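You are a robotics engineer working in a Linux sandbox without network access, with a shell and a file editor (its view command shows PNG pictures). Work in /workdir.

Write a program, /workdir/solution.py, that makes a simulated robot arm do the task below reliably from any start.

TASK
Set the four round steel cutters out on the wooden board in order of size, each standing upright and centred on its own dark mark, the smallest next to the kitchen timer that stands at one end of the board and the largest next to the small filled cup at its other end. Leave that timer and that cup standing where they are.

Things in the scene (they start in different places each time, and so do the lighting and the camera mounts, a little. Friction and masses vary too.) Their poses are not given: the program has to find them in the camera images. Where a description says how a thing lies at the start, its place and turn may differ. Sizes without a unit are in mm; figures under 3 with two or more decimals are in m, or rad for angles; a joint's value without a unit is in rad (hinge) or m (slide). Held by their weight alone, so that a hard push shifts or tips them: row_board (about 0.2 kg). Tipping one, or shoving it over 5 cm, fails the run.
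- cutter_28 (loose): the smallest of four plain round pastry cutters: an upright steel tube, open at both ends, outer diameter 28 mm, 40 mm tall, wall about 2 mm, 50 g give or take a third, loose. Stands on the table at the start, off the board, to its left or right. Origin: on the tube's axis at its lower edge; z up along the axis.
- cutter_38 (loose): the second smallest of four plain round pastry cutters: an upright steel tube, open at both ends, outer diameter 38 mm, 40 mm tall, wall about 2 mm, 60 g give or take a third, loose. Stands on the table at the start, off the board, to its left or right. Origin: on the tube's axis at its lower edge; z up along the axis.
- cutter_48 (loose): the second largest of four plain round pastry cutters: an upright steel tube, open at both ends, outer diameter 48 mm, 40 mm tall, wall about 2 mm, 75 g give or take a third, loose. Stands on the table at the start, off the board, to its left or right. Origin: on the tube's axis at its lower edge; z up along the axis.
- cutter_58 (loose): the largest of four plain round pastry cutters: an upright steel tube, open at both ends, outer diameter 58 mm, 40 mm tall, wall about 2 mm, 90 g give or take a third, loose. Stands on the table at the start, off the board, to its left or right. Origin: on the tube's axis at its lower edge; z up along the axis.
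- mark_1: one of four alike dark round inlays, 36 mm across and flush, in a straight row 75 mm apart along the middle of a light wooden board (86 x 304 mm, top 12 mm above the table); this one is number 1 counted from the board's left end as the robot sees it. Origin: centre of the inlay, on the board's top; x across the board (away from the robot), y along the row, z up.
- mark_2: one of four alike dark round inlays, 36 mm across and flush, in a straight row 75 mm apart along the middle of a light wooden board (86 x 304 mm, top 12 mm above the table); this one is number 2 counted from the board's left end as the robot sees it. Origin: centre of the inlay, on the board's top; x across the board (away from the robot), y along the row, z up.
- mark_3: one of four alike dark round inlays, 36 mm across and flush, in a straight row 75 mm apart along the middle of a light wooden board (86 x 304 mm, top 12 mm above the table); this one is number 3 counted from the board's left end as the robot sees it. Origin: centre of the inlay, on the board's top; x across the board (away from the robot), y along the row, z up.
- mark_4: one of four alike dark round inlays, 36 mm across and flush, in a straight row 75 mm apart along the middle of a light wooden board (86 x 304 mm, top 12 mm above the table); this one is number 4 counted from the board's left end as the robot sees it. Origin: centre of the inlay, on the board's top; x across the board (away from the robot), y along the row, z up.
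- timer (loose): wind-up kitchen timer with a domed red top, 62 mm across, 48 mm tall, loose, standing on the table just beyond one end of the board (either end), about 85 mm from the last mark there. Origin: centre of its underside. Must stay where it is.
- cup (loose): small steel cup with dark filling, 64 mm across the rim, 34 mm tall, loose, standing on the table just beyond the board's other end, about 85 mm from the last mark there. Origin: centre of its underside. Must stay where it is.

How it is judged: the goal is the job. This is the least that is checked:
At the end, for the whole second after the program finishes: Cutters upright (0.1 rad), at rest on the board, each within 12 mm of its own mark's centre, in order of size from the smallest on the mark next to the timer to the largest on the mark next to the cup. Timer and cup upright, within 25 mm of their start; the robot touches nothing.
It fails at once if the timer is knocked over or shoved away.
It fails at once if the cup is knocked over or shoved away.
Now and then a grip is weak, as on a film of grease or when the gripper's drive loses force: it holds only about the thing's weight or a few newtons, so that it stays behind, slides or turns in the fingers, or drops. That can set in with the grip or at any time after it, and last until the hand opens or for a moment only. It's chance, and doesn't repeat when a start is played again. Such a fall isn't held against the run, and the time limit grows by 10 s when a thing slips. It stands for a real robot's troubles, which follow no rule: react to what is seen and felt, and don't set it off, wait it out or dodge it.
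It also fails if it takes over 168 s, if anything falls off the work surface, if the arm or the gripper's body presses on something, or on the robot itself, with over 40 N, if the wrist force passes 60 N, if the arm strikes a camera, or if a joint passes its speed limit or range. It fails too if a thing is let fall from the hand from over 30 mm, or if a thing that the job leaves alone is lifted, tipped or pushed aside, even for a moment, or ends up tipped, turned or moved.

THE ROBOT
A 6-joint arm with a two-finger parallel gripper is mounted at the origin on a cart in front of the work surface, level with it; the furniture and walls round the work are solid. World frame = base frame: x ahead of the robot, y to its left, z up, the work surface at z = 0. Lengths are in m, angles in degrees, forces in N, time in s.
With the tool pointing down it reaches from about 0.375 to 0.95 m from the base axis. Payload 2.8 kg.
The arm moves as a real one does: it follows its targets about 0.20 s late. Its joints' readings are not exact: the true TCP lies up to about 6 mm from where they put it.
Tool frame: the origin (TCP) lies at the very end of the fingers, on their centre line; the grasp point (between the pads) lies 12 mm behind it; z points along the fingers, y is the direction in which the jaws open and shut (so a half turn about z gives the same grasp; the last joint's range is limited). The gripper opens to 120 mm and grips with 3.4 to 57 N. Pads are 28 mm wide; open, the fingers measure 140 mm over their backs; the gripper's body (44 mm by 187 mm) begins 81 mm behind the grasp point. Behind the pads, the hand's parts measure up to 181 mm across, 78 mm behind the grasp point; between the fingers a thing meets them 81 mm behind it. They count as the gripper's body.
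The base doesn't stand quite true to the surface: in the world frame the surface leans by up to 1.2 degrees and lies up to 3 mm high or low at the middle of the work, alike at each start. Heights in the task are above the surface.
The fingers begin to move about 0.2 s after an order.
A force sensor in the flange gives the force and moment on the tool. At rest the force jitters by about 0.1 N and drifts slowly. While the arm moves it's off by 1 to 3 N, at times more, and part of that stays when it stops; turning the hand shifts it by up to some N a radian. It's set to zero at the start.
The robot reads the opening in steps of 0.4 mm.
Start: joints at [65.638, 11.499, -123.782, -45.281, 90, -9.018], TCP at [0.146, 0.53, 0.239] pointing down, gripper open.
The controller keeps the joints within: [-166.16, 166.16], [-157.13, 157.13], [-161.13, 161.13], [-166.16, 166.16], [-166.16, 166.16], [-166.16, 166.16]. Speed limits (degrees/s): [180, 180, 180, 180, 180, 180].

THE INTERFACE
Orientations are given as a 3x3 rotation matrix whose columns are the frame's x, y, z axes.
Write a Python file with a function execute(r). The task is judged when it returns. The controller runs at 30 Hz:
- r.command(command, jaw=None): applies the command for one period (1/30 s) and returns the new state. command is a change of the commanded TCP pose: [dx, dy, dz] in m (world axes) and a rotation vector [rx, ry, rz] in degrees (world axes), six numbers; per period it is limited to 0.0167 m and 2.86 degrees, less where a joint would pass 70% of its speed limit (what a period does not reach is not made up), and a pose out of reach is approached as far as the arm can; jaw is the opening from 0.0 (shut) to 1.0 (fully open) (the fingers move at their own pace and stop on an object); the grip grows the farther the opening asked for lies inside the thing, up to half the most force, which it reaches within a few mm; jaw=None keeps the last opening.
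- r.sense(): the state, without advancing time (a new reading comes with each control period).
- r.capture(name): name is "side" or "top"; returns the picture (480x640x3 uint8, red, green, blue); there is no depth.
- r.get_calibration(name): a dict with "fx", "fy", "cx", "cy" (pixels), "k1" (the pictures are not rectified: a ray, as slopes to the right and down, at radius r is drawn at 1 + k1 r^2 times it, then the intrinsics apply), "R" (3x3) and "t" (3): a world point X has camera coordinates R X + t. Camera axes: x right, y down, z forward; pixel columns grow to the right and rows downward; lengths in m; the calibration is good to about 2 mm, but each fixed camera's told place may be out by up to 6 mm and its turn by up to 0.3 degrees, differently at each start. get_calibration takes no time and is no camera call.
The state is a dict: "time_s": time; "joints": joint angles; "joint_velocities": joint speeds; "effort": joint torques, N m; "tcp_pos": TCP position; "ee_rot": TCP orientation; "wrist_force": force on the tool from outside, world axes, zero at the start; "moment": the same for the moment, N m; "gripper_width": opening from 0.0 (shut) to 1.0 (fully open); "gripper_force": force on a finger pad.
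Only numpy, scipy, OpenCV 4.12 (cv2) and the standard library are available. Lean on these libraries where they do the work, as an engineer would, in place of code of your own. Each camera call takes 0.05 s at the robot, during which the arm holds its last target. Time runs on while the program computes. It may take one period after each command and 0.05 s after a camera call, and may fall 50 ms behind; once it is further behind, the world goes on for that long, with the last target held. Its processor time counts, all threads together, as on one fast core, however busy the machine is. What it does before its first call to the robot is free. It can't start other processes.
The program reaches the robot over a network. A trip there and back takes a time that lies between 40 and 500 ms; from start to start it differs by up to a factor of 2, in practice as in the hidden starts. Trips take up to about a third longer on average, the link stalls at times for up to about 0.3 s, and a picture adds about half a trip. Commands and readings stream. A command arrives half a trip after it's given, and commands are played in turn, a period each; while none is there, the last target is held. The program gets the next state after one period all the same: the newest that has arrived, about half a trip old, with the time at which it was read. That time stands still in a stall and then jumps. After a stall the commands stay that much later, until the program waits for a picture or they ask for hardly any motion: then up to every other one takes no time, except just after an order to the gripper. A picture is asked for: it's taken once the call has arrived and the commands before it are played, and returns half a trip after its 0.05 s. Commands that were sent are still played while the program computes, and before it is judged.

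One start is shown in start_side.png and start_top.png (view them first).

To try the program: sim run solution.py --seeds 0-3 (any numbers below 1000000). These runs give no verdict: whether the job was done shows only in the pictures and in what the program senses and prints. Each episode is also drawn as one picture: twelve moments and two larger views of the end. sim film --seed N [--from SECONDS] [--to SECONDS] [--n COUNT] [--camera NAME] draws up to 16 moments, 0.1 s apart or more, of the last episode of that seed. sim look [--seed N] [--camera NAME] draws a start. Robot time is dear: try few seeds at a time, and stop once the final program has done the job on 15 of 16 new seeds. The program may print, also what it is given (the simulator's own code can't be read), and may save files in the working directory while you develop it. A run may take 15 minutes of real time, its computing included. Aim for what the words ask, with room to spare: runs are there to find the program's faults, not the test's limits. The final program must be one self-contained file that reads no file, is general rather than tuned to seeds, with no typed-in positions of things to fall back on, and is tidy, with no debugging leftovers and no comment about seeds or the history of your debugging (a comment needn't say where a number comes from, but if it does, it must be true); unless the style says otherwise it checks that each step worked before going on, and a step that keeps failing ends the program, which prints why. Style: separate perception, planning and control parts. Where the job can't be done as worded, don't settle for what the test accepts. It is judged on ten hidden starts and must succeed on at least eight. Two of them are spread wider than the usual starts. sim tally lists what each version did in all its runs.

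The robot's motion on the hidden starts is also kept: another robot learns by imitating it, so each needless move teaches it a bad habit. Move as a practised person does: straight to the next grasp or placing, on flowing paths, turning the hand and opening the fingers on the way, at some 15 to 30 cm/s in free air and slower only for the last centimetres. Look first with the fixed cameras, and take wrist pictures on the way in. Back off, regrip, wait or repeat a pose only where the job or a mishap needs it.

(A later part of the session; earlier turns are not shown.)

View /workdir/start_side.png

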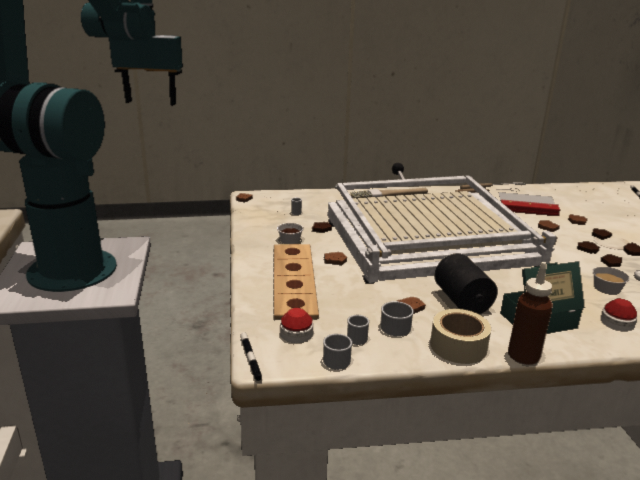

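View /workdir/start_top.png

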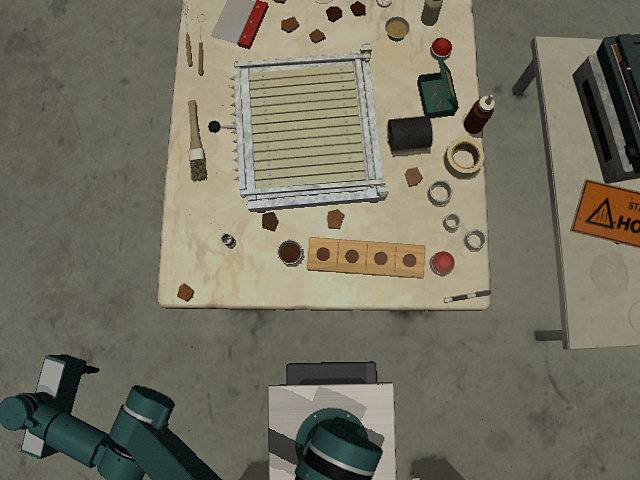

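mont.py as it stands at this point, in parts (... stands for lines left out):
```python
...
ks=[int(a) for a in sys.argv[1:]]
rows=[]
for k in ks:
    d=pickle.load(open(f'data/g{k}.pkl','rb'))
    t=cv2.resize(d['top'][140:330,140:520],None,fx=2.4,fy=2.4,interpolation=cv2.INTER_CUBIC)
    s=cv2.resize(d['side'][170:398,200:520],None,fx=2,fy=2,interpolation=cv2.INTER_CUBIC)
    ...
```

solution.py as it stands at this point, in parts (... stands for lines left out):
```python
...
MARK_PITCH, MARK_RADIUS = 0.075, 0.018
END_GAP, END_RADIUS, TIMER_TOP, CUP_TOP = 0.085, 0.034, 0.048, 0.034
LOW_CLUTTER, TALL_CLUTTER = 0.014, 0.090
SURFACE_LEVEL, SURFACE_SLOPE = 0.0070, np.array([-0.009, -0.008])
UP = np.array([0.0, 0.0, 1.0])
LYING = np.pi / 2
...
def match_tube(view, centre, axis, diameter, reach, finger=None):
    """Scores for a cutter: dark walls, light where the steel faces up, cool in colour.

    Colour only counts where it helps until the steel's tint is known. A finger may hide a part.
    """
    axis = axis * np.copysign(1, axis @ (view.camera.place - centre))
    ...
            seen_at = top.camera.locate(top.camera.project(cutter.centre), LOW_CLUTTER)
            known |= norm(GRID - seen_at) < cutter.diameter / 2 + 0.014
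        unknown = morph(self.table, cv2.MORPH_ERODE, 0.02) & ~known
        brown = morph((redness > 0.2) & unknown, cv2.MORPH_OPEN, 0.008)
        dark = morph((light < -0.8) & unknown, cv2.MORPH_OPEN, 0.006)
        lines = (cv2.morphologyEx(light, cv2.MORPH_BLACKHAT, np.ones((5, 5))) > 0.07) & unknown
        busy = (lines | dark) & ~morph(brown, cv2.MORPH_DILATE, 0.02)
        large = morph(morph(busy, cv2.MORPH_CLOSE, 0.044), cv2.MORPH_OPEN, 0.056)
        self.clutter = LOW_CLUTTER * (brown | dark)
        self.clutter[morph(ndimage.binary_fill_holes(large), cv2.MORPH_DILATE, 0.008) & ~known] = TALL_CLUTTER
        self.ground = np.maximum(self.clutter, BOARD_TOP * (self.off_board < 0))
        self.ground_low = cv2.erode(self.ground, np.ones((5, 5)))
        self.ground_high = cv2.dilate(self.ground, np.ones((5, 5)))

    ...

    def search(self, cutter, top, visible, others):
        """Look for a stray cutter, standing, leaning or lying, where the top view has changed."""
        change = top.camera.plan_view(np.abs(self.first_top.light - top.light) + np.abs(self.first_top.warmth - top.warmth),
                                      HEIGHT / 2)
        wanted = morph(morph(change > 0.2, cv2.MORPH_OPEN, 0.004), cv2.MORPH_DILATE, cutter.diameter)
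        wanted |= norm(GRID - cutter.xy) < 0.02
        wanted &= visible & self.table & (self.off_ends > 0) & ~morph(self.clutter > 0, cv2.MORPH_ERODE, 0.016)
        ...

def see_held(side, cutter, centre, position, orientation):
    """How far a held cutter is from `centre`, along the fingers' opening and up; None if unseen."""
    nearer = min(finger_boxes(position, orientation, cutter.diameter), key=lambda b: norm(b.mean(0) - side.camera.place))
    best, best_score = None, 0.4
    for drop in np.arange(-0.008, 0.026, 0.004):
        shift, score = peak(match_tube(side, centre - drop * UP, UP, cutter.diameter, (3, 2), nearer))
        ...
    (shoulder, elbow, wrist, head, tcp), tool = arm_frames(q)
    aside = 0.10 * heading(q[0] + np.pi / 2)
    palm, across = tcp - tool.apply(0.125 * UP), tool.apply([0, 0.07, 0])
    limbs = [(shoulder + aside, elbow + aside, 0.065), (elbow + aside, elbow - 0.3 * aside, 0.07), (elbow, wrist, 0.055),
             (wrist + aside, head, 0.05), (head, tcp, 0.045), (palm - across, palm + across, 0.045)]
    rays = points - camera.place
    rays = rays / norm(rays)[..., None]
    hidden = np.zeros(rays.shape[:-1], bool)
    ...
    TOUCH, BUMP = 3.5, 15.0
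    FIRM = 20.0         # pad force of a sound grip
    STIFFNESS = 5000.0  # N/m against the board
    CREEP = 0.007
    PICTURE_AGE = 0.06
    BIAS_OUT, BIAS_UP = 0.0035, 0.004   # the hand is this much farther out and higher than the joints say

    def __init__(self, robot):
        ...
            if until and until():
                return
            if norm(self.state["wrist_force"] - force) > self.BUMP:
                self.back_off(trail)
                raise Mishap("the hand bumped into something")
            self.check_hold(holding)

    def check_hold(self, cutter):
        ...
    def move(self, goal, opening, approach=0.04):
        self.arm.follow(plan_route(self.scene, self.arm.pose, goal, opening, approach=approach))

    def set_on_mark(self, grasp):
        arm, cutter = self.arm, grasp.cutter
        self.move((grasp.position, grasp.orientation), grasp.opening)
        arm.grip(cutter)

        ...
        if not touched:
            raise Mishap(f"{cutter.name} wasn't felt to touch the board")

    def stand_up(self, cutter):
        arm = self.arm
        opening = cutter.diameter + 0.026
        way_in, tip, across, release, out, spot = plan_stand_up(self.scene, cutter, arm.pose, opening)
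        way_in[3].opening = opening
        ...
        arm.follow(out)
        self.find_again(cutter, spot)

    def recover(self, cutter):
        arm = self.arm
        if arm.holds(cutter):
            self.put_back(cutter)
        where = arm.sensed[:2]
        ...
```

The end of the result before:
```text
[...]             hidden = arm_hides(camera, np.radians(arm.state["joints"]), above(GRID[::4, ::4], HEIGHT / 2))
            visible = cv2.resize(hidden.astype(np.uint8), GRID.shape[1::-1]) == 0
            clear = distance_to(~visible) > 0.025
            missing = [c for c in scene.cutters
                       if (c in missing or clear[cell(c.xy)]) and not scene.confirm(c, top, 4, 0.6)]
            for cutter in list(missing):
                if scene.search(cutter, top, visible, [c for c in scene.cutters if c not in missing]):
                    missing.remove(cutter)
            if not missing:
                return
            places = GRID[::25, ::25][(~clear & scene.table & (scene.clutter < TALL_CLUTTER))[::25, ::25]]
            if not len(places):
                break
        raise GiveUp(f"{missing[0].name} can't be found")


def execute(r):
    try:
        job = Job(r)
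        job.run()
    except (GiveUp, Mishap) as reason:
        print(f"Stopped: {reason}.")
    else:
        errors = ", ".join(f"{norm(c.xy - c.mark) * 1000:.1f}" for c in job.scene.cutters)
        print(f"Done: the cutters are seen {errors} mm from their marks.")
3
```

```bash
cd /workdir; cat > e10.py <<'E'
exec(open('ed.py').read())
rep('''                self.back_off(trail)
''','''                self.back_off(trail)
                self.wait_for(lambda: norm(self.sensed - self.position) < 0.001, 1.5)
''')
rep('''        self.clutter[morph(ndimage.binary_fill_holes(large), cv2.MORPH_DILATE, 0.008) & ~known] = TALL_CLUTTER
''','''        tall = morph(ndimage.binary_fill_holes(large), cv2.MORPH_DILATE, 0.008)
        for blob in convex_hulls(brown):
            if blob.sum() * CELL ** 2 > 0.003:
                tall |= morph(blob, cv2.MORPH_DILATE, 0.04)
        self.clutter[tall & ~known] = TALL_CLUTTER
''')
rep("brown = morph((redness > 0.2) & unknown, cv2.MORPH_OPEN, 0.008)","brown = morph((redness > 0.2) & unknown, cv2.MORPH_OPEN, 0.004)")
rep("    Colour only counts where it helps until the steel's tint is known. A finger may hide a part.","    In a view that hasn't learnt the steel's tint, colour counts only where it raises the score.\n    A finger may hide a part.")
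rep("SURFACE_LEVEL, SURFACE_SLOPE = 0.0070, np.array([-0.009, -0.008])","SURFACE_LEVEL, SURFACE_SLOPE = 0.0070, np.array([-0.009, -0.008])   # the work surface's plane")
rep('''        change = top.camera.plan_view(np.abs(self.first_top.light - top.light) + np.abs(self.first_top.warmth - top.warmth),
                                      HEIGHT / 2)
''','''        change = np.abs(self.first_top.light - top.light) + np.abs(self.first_top.warmth - top.warmth)
        change = top.camera.plan_view(change, HEIGHT / 2)
''')
rep('''    nearer = min(finger_boxes(position, orientation, cutter.diameter), key=lambda b: norm(b.mean(0) - side.camera.place))
''','''    boxes = finger_boxes(position, orientation, cutter.diameter)
    nearer = min(boxes, key=lambda box: norm(box.mean(0) - side.camera.place))
''')
rep('''    limbs = [(shoulder + aside, elbow + aside, 0.065), (elbow + aside, elbow - 0.3 * aside, 0.07), (elbow, wrist, 0.055),
             (wrist + aside, head, 0.05), (head, tcp, 0.045), (palm - across, palm + across, 0.045)]''','''    limbs = [(shoulder + aside, elbow + aside, 0.065), (elbow + aside, elbow - 0.3 * aside, 0.07),
             (elbow, wrist, 0.055), (wrist + aside, head, 0.05),
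             (head, tcp, 0.045), (palm - across, palm + across, 0.045)]''')
rep("    CREEP = 0.007\n    PICTURE_AGE = 0.06\n","    CREEP = 0.007       # speed when feeling for the board\n    PICTURE_AGE = 0.06  # a picture is about this much older than the state that comes with it\n")
rep("    def set_on_mark(self, grasp):\n",'    def set_on_mark(self, grasp):\n        """Pick a cutter up, check it with the side camera just above its mark, and set it down."""\n')
rep("    def stand_up(self, cutter):\n",'    def stand_up(self, cutter):\n        """Stand a lying cutter up on a free spot."""\n')
rep("    def recover(self, cutter):\n",'    def recover(self, cutter):\n        """After a mishap: empty and level the hand, then find the cutter."""\n')
rep("        self.ground_low = cv2","        # lowest and highest ground within the error of a fitted pose\n        self.ground_low = cv2")
open('solution.py','w').write(s)
E
python3 e10.py; awk 'length>120' solution.py; sed -n 328,800p solution.py; cat > t2b.py <<'E'
from solution import *
import pickle
t=[];np.set_printoptions(precision=1,suppress=True)
for k in range(38):
    d=pickle.load(open(f'data/g{k}.pkl','rb'));T,S=(View(Camera(d[n+'_cal']),d[n]) for n in('top','side'));sc=Scene(T,S)
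    v=T.camera.plan_view(d['top'],.014);h=sc.heights()
    v[h>.08]=v[h>.08]//2+np.uint8([0,0,127]);m=(h>.013)&(h<.08);v[m]=v[m]//2+np.uint8([127,0,0]);v[~sc.table]//=3
    p,R=arm_frames(START_JOINTS);pose=(p[-1],R);todo=list(sc.cutters);he=np.array([.004,.004]);out=[]
    pt=lambda x:tuple(int(a) for a in cell(x)[::-1])
    while todo:
        g=next_grasp(sc,todo,pose[0],he);c=g.cutter
        pose=(above(c.mark,.046),g.placing);r2=plan_route(sc,(g.position,g.orientation),pose,c.diameter,c,.02)
        cv2.polylines(v,[np.array([pt(w.position) for w in r2])],False,(0,160,0))
        for b in finger_boxes(g.position,g.orientation,g.opening):cv2.fillConvexPoly(v,cv2.convexHull(np.array([pt(x) for x in b])),(0,0,0))
        out.append(g.cost);c.xy,c.floor=c.mark,.012;todo.remove(c);he[0]=.002
    if max(out)>.3:print(k,np.array(out))
    t.append(cv2.resize(v[::-1,::-1,::-1],None,fx=.7,fy=.7,interpolation=cv2.INTER_AREA))
t+=[t[0]*0]*2
cv2.imwrite('m.png',np.vstack([np.hstack(t[i:i+5]) for i in range(0,40,5)]))
E
python3 t2b.py
```

View /workdir/m.png

```text
    seen = np.array([s[1:] for s in sightings])
    pixels = [camera.project(above(seen[:, k], heights)) for k, camera in enumerate(cameras)]
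    spread = np.repeat([0.003, np.radians(0.15)], 3)

    def corrected(x):
        return [Camera(c.calibration, x[6 * k:6 * k + 6] * spread) for k, c in enumerate(cameras)]

    def residuals(x):
        points = above(seen[:, 0] + 1e-3 * x[12:].reshape(-1, 2), heights)
        errors = np.ravel([c.project(points) - p for c, p in zip(corrected(x), pixels)]) / 0.25
        return np.r_[x[:12], errors / (1 + errors ** 2 / 4) ** 0.25]

    return corrected(optimize.least_squares(residuals, np.zeros(12 + 2 * len(seen)), ftol=1e-4).x)


def morph(mask, operation, size):
    kernel = cv2.getStructuringElement(cv2.MORPH_ELLIPSE, (int(size / CELL) | 1,) * 2)
    return cv2.morphologyEx(mask.astype(np.uint8), operation, kernel) > 0


def convex_hulls(mask):
    outlines, _ = cv2.findContours(mask.astype(np.uint8), cv2.RETR_EXTERNAL, cv2.CHAIN_APPROX_SIMPLE)
    return [cv2.fillConvexPoly(np.zeros(mask.shape, np.uint8), cv2.convexHull(o), 1) > 0 for o in outlines]


def finger_boxes(position, orientation, opening, length=FINGER_LENGTH):
    corners = np.array(list(itertools.product((-FINGER_HALF, FINGER_HALF),
                                              (opening / 2, opening / 2 + FINGER_THICK), (0, -length))))
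    return [position + orientation.apply(corners * [1, side, 1]) for side in (1, -1)]


POSES = [(0.0, 0.0)]    # (tilt, yaw) to try for a cutter: upright, leaning, lying
POSES += [(np.radians(20), yaw) for yaw in np.radians(range(0, 360, 45))]
POSES += [(LYING, yaw) for yaw in np.radians(range(0, 180, 18))]


class Scene:
    """What the cameras have shown of the table."""

    def __init__(self, top, side):
        marks = find_marks(top)
        self.set_row(marks)
        places = self.find_cutters(top, side)
        pixels = [side.camera.project(above(fit_tube(side, xy, HEIGHT / 2, d, 9)[0], HEIGHT / 2))
                  for xy, d in zip(places, DIAMETERS)]
        side.learn_steel(float(np.median([cv2.getRectSubPix(side.warmth, (7, 11), tuple(p)) for p in pixels])))
        side_marks = mark_scores(side)
        fits = [(BOARD_TOP, xy, *fit_mark(side_marks, xy, 18)) for xy in marks]
        fits += [(HEIGHT / 2, xy, *fit_tube(side, xy, HEIGHT / 2, d, 9)) for xy, d in zip(places, DIAMETERS)]
        sightings = [fit[:3] for fit in fits if fit[3] > (0.85 if fit[0] == BOARD_TOP else 0.6)]
        if len(sightings) < 2:
            raise GiveUp("the side camera doesn't confirm what the top camera sees")
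        told = top.camera
        top.camera, side.camera = align_cameras([top.camera, side.camera], sightings)
        self.first_top, self.first_side = top, side

        def aligned(xy, height):
            return top.camera.locate(told.project(above(xy, height)), height)

        self.set_row(np.array([aligned(xy, BOARD_TOP) for xy in marks]))
        self.cutters = [Cutter(d, aligned(xy, HEIGHT / 2), mark)
                        for d, xy, mark in zip(DIAMETERS, places, self.marks)]
        self.map_clutter(top)

    def set_row(self, marks):
        self.marks = marks
        self.timer, self.cup = row_ends(marks)
        along = (marks[3] - marks[0]) / norm(marks[3] - marks[0])
        self.row_yaw = np.arctan2(along[1], along[0]) % np.pi
        local = (GRID - marks.mean(0)) @ np.array([along, [-along[1], along[0]]]).T
        self.off_board = (np.abs(local) - BOARD_HALF).max(-1)
        self.off_ends = np.minimum(norm(GRID - self.timer), norm(GRID - self.cup)) - END_RADIUS

    def find_cutters(self, top, side):
        """Each cutter's place in the top view; the best matches claim their places first."""
        free = (self.off_board > 0.005) & (self.off_ends > 0.005) & (norm(GRID) < MAX_REACH)
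        maps = {}
        for d in DIAMETERS:
            from_top = tube_scores(top, d, HEIGHT / 2, free)
            likely = morph(from_top > 0.45, cv2.MORPH_DILATE, 0.01)
            nearby = ndimage.maximum_filter(likely, (17, 35))
            from_side = ndimage.maximum_filter(tube_scores(side, d, HEIGHT / 2, nearby), (17, 35))
            maps[d] = (from_top + 0.5 * from_side) * likely
        places = {}
        while maps:
            d = max(maps, key=lambda d: (maps[d] * free).max())
            places[d], score = fit_tube(top, best_cell(maps.pop(d) * free), HEIGHT / 2, d, 3)
            if score < 0.55:
                raise GiveUp(f"the {d * 1000:.0f} mm cutter isn't seen")
            free &= norm(GRID - places[d]) > d / 2 + 0.012
        return [places[d] for d in DIAMETERS]

    def map_clutter(self, top):
        """Outline the table and the other things on it; large ones count as tall, small ones as low."""
        light, redness = (top.camera.plan_view(cv2.GaussianBlur(a, (0, 0), 0.7), LOW_CLUTTER)
                          for a in (top.light, top.redness))
        self.table = max(convex_hulls(morph(light > -0.22, cv2.MORPH_OPEN, 0.008)), key=np.sum)
        known = (self.off_board < 0.006) | (self.off_ends < 0.008)
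        for cutter in self.cutters:
            seen_at = top.camera.locate(top.camera.project(cutter.centre), LOW_CLUTTER)
            known |= norm(GRID - seen_at) < cutter.diameter / 2 + 0.014
        unknown = morph(self.table, cv2.MORPH_ERODE, 0.02) & ~known
        brown = morph((redness > 0.2) & unknown, cv2.MORPH_OPEN, 0.004)
        dark = morph((light < -0.8) & unknown, cv2.MORPH_OPEN, 0.006)
        lines = (cv2.morphologyEx(light, cv2.MORPH_BLACKHAT, np.ones((5, 5))) > 0.07) & unknown
        busy = (lines | dark) & ~morph(brown, cv2.MORPH_DILATE, 0.02)
        large = morph(morph(busy, cv2.MORPH_CLOSE, 0.044), cv2.MORPH_OPEN, 0.056)
        self.clutter = LOW_CLUTTER * (brown | dark)
        tall = morph(ndimage.binary_fill_holes(large), cv2.MORPH_DILATE, 0.008)
        for blob in convex_hulls(brown):
            if blob.sum() * CELL ** 2 > 0.003:
                tall |= morph(blob, cv2.MORPH_DILATE, 0.04)
        self.clutter[tall & ~known] = TALL_CLUTTER
        self.ground = np.maximum(self.clutter, BOARD_TOP * (self.off_board < 0))
        # lowest and highest ground within the error of a fitted pose
        self.ground_low = cv2.erode(self.ground, np.ones((5, 5)))
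        self.ground_high = cv2.dilate(self.ground, np.ones((5, 5)))

    def heights(self, without=None):
        """Plan-view map of how high things stand."""
        heights = self.ground.copy()
        things = [(self.timer, END_RADIUS, TIMER_TOP), (self.cup, END_RADIUS, CUP_TOP)]
        for c in self.cutters:
            if c is not without:
                things.append((c.xy, np.hypot(c.diameter, HEIGHT * np.sin(c.tilt)) / 2, 2 * c.height - c.floor))
        for xy, radius, top in sorted(things, key=lambda thing: thing[2]):
            cv2.circle(heights, tuple(int(k) for k in cell(xy)[::-1]), round(radius / CELL), top, -1)
        return heights

    def overlaps_other(self, cutter, xy, slack=0.008):
        return any(norm(xy - c.xy) < (cutter.diameter + c.diameter) / 2 - slack
                   for c in self.cutters if c is not cutter)

    def can_rest(self, cutter):
        """Whether a cutter could stand so: clear of the ground, and propped up if it leans."""
        if cutter.lying:
            return True
        base = circle(cutter.centre - HEIGHT / 2 * cutter.axis, cutter.axis, cutter.diameter / 2)
        level = base[:, 2] - above(base, 0)[:, 2]
        propped = (level > cutter.floor + 0.005) & (level < self.ground_high[cell(base)] + 0.004)
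        return (level > self.ground_low[cell(base)] - 0.005).all() and (propped.any() or not cutter.tilt)

    def fit_pose(self, view, cutter, xy, tilt, yaw, reach=3):
        """Score and pose of a cutter with a given tilt near xy; poses that can't be lose points."""
        on_board = self.off_board[cell(xy)] < 0 and tilt in (0, LYING)
        guess = replace(cutter, floor=BOARD_TOP * on_board, tilt=tilt, yaw=yaw)
        guess.xy, score = fit_tube(view, xy, guess.height, guess.diameter, reach, guess.axis)
        return score - 0.25 * (not self.can_rest(guess)), guess

    def confirm(self, cutter, view, reach, least):
        """Update a standing cutter's place if a view shows it still standing near there."""
        score, guess = self.fit_pose(view, cutter, cutter.xy, 0.0, 0.0, reach)
        if (cutter.tilt or score < least or self.overlaps_other(cutter, guess.xy)
                or not shows_steel(view, guess.diameter, guess.height)[cell(guess.xy)]):
            return False
        if score < 0.8 and any(self.fit_pose(view, cutter, guess.xy, *pose, 4)[0] > score for pose in POSES[1:]):
            return False
        cutter.xy, cutter.floor, cutter.seen = guess.xy, guess.floor, True
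        return True

    def search(self, cutter, top, visible, others):
        """Look for a stray cutter, standing, leaning or lying, where the top view has changed."""
        change = np.abs(self.first_top.light - top.light) + np.abs(self.first_top.warmth - top.warmth)
        change = top.camera.plan_view(change, HEIGHT / 2)
        wanted = morph(morph(change > 0.2, cv2.MORPH_OPEN, 0.004), cv2.MORPH_DILATE, cutter.diameter)
        wanted |= norm(GRID - cutter.xy) < 0.02
        wanted &= visible & self.table & (self.off_ends > 0) & ~morph(self.clutter > 0, cv2.MORPH_ERODE, 0.016)
        wanted &= shows_steel(top, cutter.diameter, HEIGHT / 2)
        for c in others:
            wanted &= norm(GRID - c.xy) > c.diameter / 2 + 0.008
        if not wanted.any():
            return False

        def anywhere(tilt, yaw):
            guess = replace(cutter, floor=0.0, tilt=tilt, yaw=yaw)
            scores = tube_scores(top, guess.diameter, guess.height, wanted, guess.axis)
            return self.fit_pose(top, cutter, best_cell(scores), tilt, yaw)

        def refined(fit):
            for step in np.radians([12, 8, 4]) if fit[1].tilt else ():
                guess = fit[1]
                tilts = [LYING] if guess.lying else np.clip(guess.tilt + step / 2 * np.arange(-1, 2), 0.15, 0.7)
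                fit = max((self.fit_pose(top, cutter, guess.xy, tilt, guess.yaw + turn)
                           for tilt in tilts for turn in (-step, 0, step)), key=itemgetter(0))
            return fit

        score, found = anywhere(*POSES[0])
        if score < 0.8:
            fits = sorted((anywhere(*pose) for pose in POSES[1:]), key=itemgetter(0))
            score, found = max([(score + 0.03, found), *map(refined, fits[-4:])], key=itemgetter(0))
        if score < 0.58:
            return False
        cutter.xy, cutter.floor, cutter.tilt, cutter.yaw = found.xy, found.floor, found.tilt, found.yaw
        cutter.seen = True
        return True


def see_fingers(side, position, orientation, opening):
    """How far the fingers are from `position` along their opening (None if unseen), and how dark."""
    boxes = finger_boxes(position, orientation, opening)
    sketch = Sketch(side.camera, finger_boxes(position, orientation, opening, 0.04))
    (u, v), (width, height) = np.maximum(sketch.corner, 0), sketch.size
    black = float(np.percentile(side.light[v:v + height, u:u + width], 8))
    shift, score = peak(sketch.match(np.maximum(*map(sketch.hull, boxes)), detail(side.blackness(black)), 10))
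    return side.camera.displacement(position, shift, orientation.apply(JAW))[0] if score > 0.3 else None, black


def see_held(side, cutter, centre, position, orientation):
    """How far a held cutter is from `centre`, along the fingers' opening and up; None if unseen."""
    boxes = finger_boxes(position, orientation, cutter.diameter)
    nearer = min(boxes, key=lambda box: norm(box.mean(0) - side.camera.place))
    best, best_score = None, 0.4
    for drop in np.arange(-0.008, 0.026, 0.004):
        shift, score = peak(match_tube(side, centre - drop * UP, UP, cutter.diameter, (3, 2), nearer))
        if score > best_score:
            best = side.camera.displacement(centre, shift, orientation.apply(JAW)) - [0, drop]
            best_score = score
    return best


# ------------------------------------------------------------------------------------ planning

FLANGE = Rotation.from_matrix([[0, 0, 1], [0, -1, 0], [1, 0, 0]])


def arm_frames(q):
    """Shoulder, elbow, two wrist points and TCP, and the tool's orientation."""
    upper, fore, wrist = (Rotation.from_euler("yz", [pitch, q[0]]) for pitch in np.cumsum([q[1], -q[2], q[3]]))
    tool = wrist * Rotation.from_euler("z", q[4] - np.pi / 2) * FLANGE * Rotation.from_euler("z", q[5])
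    links = [SHOULDER * UP, upper.apply(UPPER_ARM * UP), fore.apply(FOREARM * UP),
             wrist.apply([0, WRIST_SIDE, WRIST]), tool.apply(TOOL * UP)]
    return np.cumsum(links, 0), tool


def joints_for(position, orientation):
    """Joint angles for a pose, elbow up; None if it is out of reach or near a joint's limit."""
    approach = orientation.apply(UP)
    x, y, z = position - TOOL * approach
    radius = np.sqrt(max(x * x + y * y - WRIST_SIDE ** 2, 0))
    q1 = np.arctan2(y, x) - np.arctan2(WRIST_SIDE, radius)
    ax, ay, az = Rotation.from_euler("z", -q1).apply(approach)
    pitch, roll = np.arctan2(-az, ax), np.arcsin(ay)
    out, up = radius - WRIST * np.sin(pitch), z - WRIST * np.cos(pitch) - SHOULDER
    cosine = (out ** 2 + up ** 2 - UPPER_ARM ** 2 - FOREARM ** 2) / (2 * UPPER_ARM * FOREARM)
    if abs(cosine) > 0.98 or out < 0.163:
        return None
    bend = np.arccos(cosine)
    q2 = np.arctan2(out, up) - np.arctan2(FOREARM * np.sin(bend), UPPER_ARM + FOREARM * cosine)
    flange = Rotation.from_euler("zyz", [roll, pitch, q1]) * FLANGE
    q = np.array([q1, q2, -bend, pitch - q2 - bend, roll + np.pi / 2, (flange.inv() * orientation).as_rotvec()[2]])
    return q if (np.abs(q) < JOINT_LIMITS).all() and abs(roll) < np.radians(56) else None


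def arm_hides(camera, q, points):
    """Which points the arm hides from a camera, with the arm taken as a chain of balls."""
    (shoulder, elbow, wrist, head, tcp), tool = arm_frames(q)
    aside = 0.10 * heading(q[0] + np.pi / 2)
    palm, across = tcp - tool.apply(0.125 * UP), tool.apply([0, 0.07, 0])
    limbs = [(shoulder + aside, elbow + aside, 0.065), (elbow + aside, elbow - 0.3 * aside, 0.07),
             (elbow, wrist, 0.055), (wrist + aside, head, 0.05),
             (head, tcp, 0.045), (palm - across, palm + across, 0.045)]
    rays = points - camera.place
    rays = rays / norm(rays)[..., None]
    hidden = np.zeros(rays.shape[:-1], bool)
    for a, b, radius in limbs:
        balls = np.linspace(a, b, 9) - camera.place
        hidden |= (rays @ balls.T > np.sqrt(norm(balls) ** 2 - radius ** 2)).any(-1)
    return hidden


def viewing_pose(camera, start, places, yaw):
    """The nearest hand pose that leaves the surroundings of some places open to a camera."""
    points = np.vstack([circle(above(xy, HEIGHT / 2), UP, 0.04)[::4] for xy in places])
    options = []
    for bearing, radius in itertools.product(np.radians(range(-55, 80, 6)), (0.41, 0.47)):
        position = radius * heading(bearing) + SWING_HEIGHT * UP
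        orientation = pointing_down(min(yaw, bearing + np.radians(140)))
        q = joints_for(position, orientation)
        if q is not None:
            options.append((arm_hides(camera, q, points).sum() + norm(position - start), position, orientation))
    return min(options, key=lambda option: option[0])[1:]


@dataclass
class Grasp:
    cutter: Cutter
    position: np.ndarray
    orientation: Rotation
    opening: float
    placing: Rotation   # the hand's orientation over the mark
    cost: float


def distance_to(mask):
    return cv2.distanceTransform((~mask).astype(np.uint8), cv2.DIST_L2, 5) * CELL


def plan_grasp(scene, cutter, hand_error):
    """The grasp nearest to the placing direction that leaves room on both sides of the fingers.

    A leaning cutter is taken by its two vertical sides, with the hand tilted along as far as it can be.
    """
    heights = scene.heights(without=cutter)
    gaps = np.arange(0.006, 0.019, 0.002)
    outline = np.array(list(itertools.product((-FINGER_HALF, 0, FINGER_HALF), (0, FINGER_THICK))))
    finger = outline + np.outer(cutter.diameter / 2 + gaps, [0, 1])[:, None]
    fingers = np.concatenate([finger, -finger], 1)
    lean = cutter.tilt * heading(cutter.yaw + np.pi / 2)
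    turns, shares = np.radians(range(-120, 71, 10)), [1]
    if cutter.tilt:
        turns, shares = turns[np.abs(np.sin(scene.row_yaw + turns - cutter.yaw)) < 0.3], [1, 0.5, 0]
    options = []
    for depth in GRASP_HEIGHT, HIGH_GRASP:
        position = cutter.centre + (depth - HEIGHT / 2) * cutter.axis
        room = distance_to(heights > cutter.height + position[2] - cutter.centre[2] - 0.006)
        for turn, share in itertools.product(turns, shares):
            level = pointing_down(scene.row_yaw + turn)
            orientation = Rotation.from_rotvec(share * lean) * level
            placing = Rotation.from_euler("z", -turn) * Rotation.from_rotvec((share - 1) * lean) * level
            axes = orientation.as_matrix()[:2, :2]
            slack = np.minimum(gaps, room[cell(position[:2] + fingers @ axes.T)].min(1))
            needed = 0.005 + 3 * norm(hand_error * axes[:, 1])
            costs = np.maximum(needed - slack, 0) / 0.003 + 10 * np.abs(gaps - needed - 0.002)
            cost = costs.min() + abs(turn) + 0.5 * (depth == HIGH_GRASP) + 1 - share
            opening = cutter.diameter + 2 * gaps[costs.argmin()]
            options.append((turn, Grasp(cutter, position, orientation, opening, placing, cost)))
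    for turn, grasp in sorted(options, key=lambda option: option[1].cost):
        q = joints_for(grasp.position, grasp.orientation)
        if q is not None and abs(q[0] - scene.row_yaw - turn) < np.pi and (
                not cutter.tilt or hand_fits(heights, grasp.position, grasp.orientation, grasp.opening)):
            return grasp
    return None


def next_grasp(scene, todo, hand, hand_error):
    """Prefer a cutter that was dropped, is on the way or is easy to grasp; fill the row left to right."""
    free = [c for c in todo if not scene.overlaps_other(c, c.mark, slack=-0.004)]
    grasps = [grasp for c in free if (grasp := plan_grasp(scene, c, hand_error))]
    if not grasps:
        raise GiveUp("no cutter that is left has both a free mark and a grasp within reach")

    def cost(grasp):
        extra_travel = norm(grasp.position - hand) - norm(grasp.cutter.xy - scene.marks.mean(0))
        return grasp.cost + 5 * extra_travel - 4 * grasp.cutter.mark[1] - 3 * (0 < grasp.cutter.tries < 3)

    return min(grasps, key=cost)


@dataclass
class Waypoint:
    position: np.ndarray
    orientation: Rotation
    speed: float
    opening: float = None


def plan_route(scene, start, goal, opening, carried=None, approach=0.04):
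    """Waypoints up from the start pose, over or round things, and down to the goal pose.

    A carried cutter gets room to slide in the fingers, and is taken round things that it
    could fall on where that costs little.
    """
    (p0, r0), (p1, r1) = start, goal
    heights = scene.heights(without=carried)
    s = np.linspace(0, 1, 40)
    turns = Slerp([0, 1], Rotation.concatenate([r0, r1]))(s)
    half = np.array([max(FINGER_HALF, carried.diameter / 2 if carried else 0), opening / 2 + FINGER_THICK]) + 0.010
    footprint = np.array(list(itertools.product(np.linspace(-1, 1, 5), np.linspace(-1, 1, 7), [0]))) * [*half, 0]
    footprint = np.einsum("sij,kj->ski", turns.as_matrix(), footprint)[..., :2]
    chord = (p1 - p0)[:2]
    bows = np.array(list(itertools.product(np.linspace(-0.4, 0.4, 9), repeat=2)))
    bow = bows @ [3 * s * (1 - s) ** 2, 3 * s ** 2 * (1 - s)]
    paths = p0[:2] + s[:, None] * chord + bow[..., None] * [-chord[1], chord[0]]
    under = cell(paths[:, :, None] + footprint)
    tops = heights[under].max(-1)
    cruise = np.maximum(tops + (HEIGHT + 0.006 if carried else 0.018), 0.055)
    risk = 50.0 * (norm(paths) < min(MIN_REACH, norm(p0[:2]), norm(p1[:2])) - 0.002)
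    if carried:
        risk += 0.8 * (heights[under] > LOW_CLUTTER).mean(-1) ** 0.5 + 3 * (~scene.table[under]).mean(-1)
    steps = norm(np.diff(paths, axis=1))
    best = np.argmin((steps * (1 + risk[:, 1:])).sum(1) + 1.5 * cruise.max(1) + 0.03 * norm(bows))

    z = above(paths[best], ndimage.maximum_filter1d(cruise[best], 5))[:, 2]
    z[0], z[-1] = max(z[0], p0[2]), max(z[-1], p1[2] + approach)
    crest = np.sort(ConvexHull(np.c_[np.r_[s, 0, 1], np.r_[z, -1, -1]]).vertices)[:-2]
    z = np.interp(s, s[crest], z[crest]) + 0.03 * norm(chord) * np.sin(np.pi * s)
    route = [Waypoint(np.append(xy, zk), turns[k], 0.28 if k else 0.16, None if carried or k < 6 else opening)
             for k, (xy, zk) in enumerate(zip(paths[best], z))]
    if approach:
        route += [Waypoint(p1 + 0.012 * UP, r1, 0.14), Waypoint(p1, r1, 0.04 if carried else 0.06)]
    return route


def hand_fits(heights, position, orientation, opening):
    """Whether a tilted hand can take a pose with its fingers, palm and wrist clear of everything."""
    q = joints_for(position, orientation)
    if q is None:
        return False
    wrist, head = arm_frames(q)[0][2:4]
    balls = np.vstack([np.linspace(wrist, head, 5), np.linspace(head, position, 5)[:3]])
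    if (norm(balls[:, :2]) > MAX_REACH).any():
        return False
    rings = np.vstack([circle(ball - 0.05 * UP, UP, 0.05)[::4] for ball in balls])
    palm = np.array(list(itertools.product((-1, 1), np.linspace(-1, 1, 11), (-1, -1.4, -1.8)))) * PALM
    body = np.vstack([rings, position + orientation.apply(palm)])
    fingers = np.vstack([np.linspace(box[::2], box[1::2], 4).reshape(-1, 3)
                         for box in finger_boxes(position, orientation, opening)])
    return all((points[:, 2] > above(points, heights[cell(points)] + margin)[:, 2]).all()
               for points, margin in ((body, 0.015), (fingers, 0.002)))


def swing(start, goal, height):
    """Waypoints from one tilted pose to another, turning at a height; None if a joint forbids it."""
    (p0, r0), (p1, r1) = start, goal
    s = np.linspace(0, 1, 12)
    route = [Waypoint(above(p0 + k * (p1 - p0), height), turn, 0.2)
             for k, turn in zip(s, Slerp([0, 1], Rotation.concatenate([r0, r1]))(s))]
    q = [joints_for(w.position, w.orientation) for w in route]
    if any(joints is None for joints in q) or np.abs(np.diff(q, axis=0)).max() > 1:
        return None
    return route + [Waypoint(p1, r1, 0.14)]


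def plan_stand_up(scene, cutter, start, opening):
    """For a lying cutter: grasp it with the hand tilted one way, set it down with it tilted the other.

    Returns the route in, the grasp position, the route across, the release position, the route out
    and the cutter's new place.
    """
    heights = scene.heights(without=cutter)
    room = distance_to((heights > 0) | ~scene.table | (np.abs(norm(GRID) - 0.58) > 0.13))
    spots = GRID[::10, ::10][room[::10, ::10] > cutter.diameter / 2 + 0.03]
    spots = spots[np.argsort(norm(spots - cutter.xy))][:60:5]
    heights = cv2.dilate(heights, np.ones((7, 7)))
    options = []
    for top_end, tilt, flip in itertools.product((cutter.axis, -cutter.axis), np.radians([45, 35, 55]), (1, -1)):
        approach = -np.cos(tilt) * UP - np.sin(tilt) * top_end
        jaw = flip * np.cross(UP, top_end)
        taking = Rotation.from_matrix(np.transpose([np.cross(jaw, approach), jaw, approach]))
        tip = above(cutter.xy, cutter.floor + max(cutter.diameter / 2, FINGER_HALF * np.sin(tilt) + 0.004))
        if hand_fits(heights, tip, taking, opening):
            upright = Rotation.from_rotvec(np.pi / 2 * np.cross(top_end, UP)) * taking
            for yaw, spot in itertools.product(np.radians(range(-180, 180, 30)), spots):
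                leaving = Rotation.from_euler("z", yaw) * upright
                cost = (start[1].inv() * taking).magnitude() + abs(yaw) + 10 * norm(spot - cutter.xy)
                options.append((cost, tip, taking, spot, leaving))
    for _, tip, taking, spot, leaving in sorted(options, key=lambda option: option[0]):
        release = above(spot, HEIGHT / 2) + (leaving * taking.inv()).apply(tip - cutter.centre)
        if hand_fits(heights, release, leaving, opening):
            way_in = swing(start, (tip + 0.008 * UP, taking), SWING_HEIGHT)
            across = swing((tip, taking), (release + HOVER * UP, leaving), SWING_HEIGHT)
            out = swing((release, leaving), (above(spot, SWING_HEIGHT), pointing_down(scene.row_yaw)), SWING_HEIGHT)
            if way_in and across and out:
                return way_in, tip, across, release, out, spot
    raise GiveUp(f"{cutter.name} lies on its side where the hand can't stand it up")


def timed(position, orientation, route, smoothing):
    """One (position, orientation, opening) per control period, with the corners rounded."""
    positions = np.array([position] + [w.position for w in route])
    turns = Rotation.concatenate([orientation] + [w.orientation for w in route])
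    durations = np.maximum(norm(np.diff(positions, axis=0)) / [w.speed for w in route],
                           (turns[1:] * turns[:-1].inv()).magnitude() / np.radians(60))
    times = np.r_[0, np.cumsum(durations + 1e-4)]
    window = np.hanning(int(smoothing * RATE) | 1)
    half = len(window) // 2
    ticks = np.clip(np.arange(2 - half, np.ceil(times[-1] * RATE) + half) / RATE, 0, times[-1])
    samples = np.c_[np.transpose([np.interp(ticks, times, p) for p in positions.T]), ticks]
    samples = ndimage.convolve1d(samples, window / window.sum(), axis=0, mode="nearest")
    orientations = Slerp(times, turns)(np.clip(samples[:, 3], 0, times[-1]))
    openings = [route[k].opening for k in np.searchsorted(times[1:-1], ticks)]
    return zip(samples[:, :3], orientations, openings)

0 [0.  0.  0.  0.5]
10 [0.  0.4 0.  0. ]
13 [0.  0.5 0.  0. ]
14 [0.  0.  0.3 0.7]
17 [0.  0.  0.  0.5]
19 [0.5 0.  0.  0. ]
32 [0.  0.  0.4 0. ]
34 [0.5 0.  0.  0. ]
```

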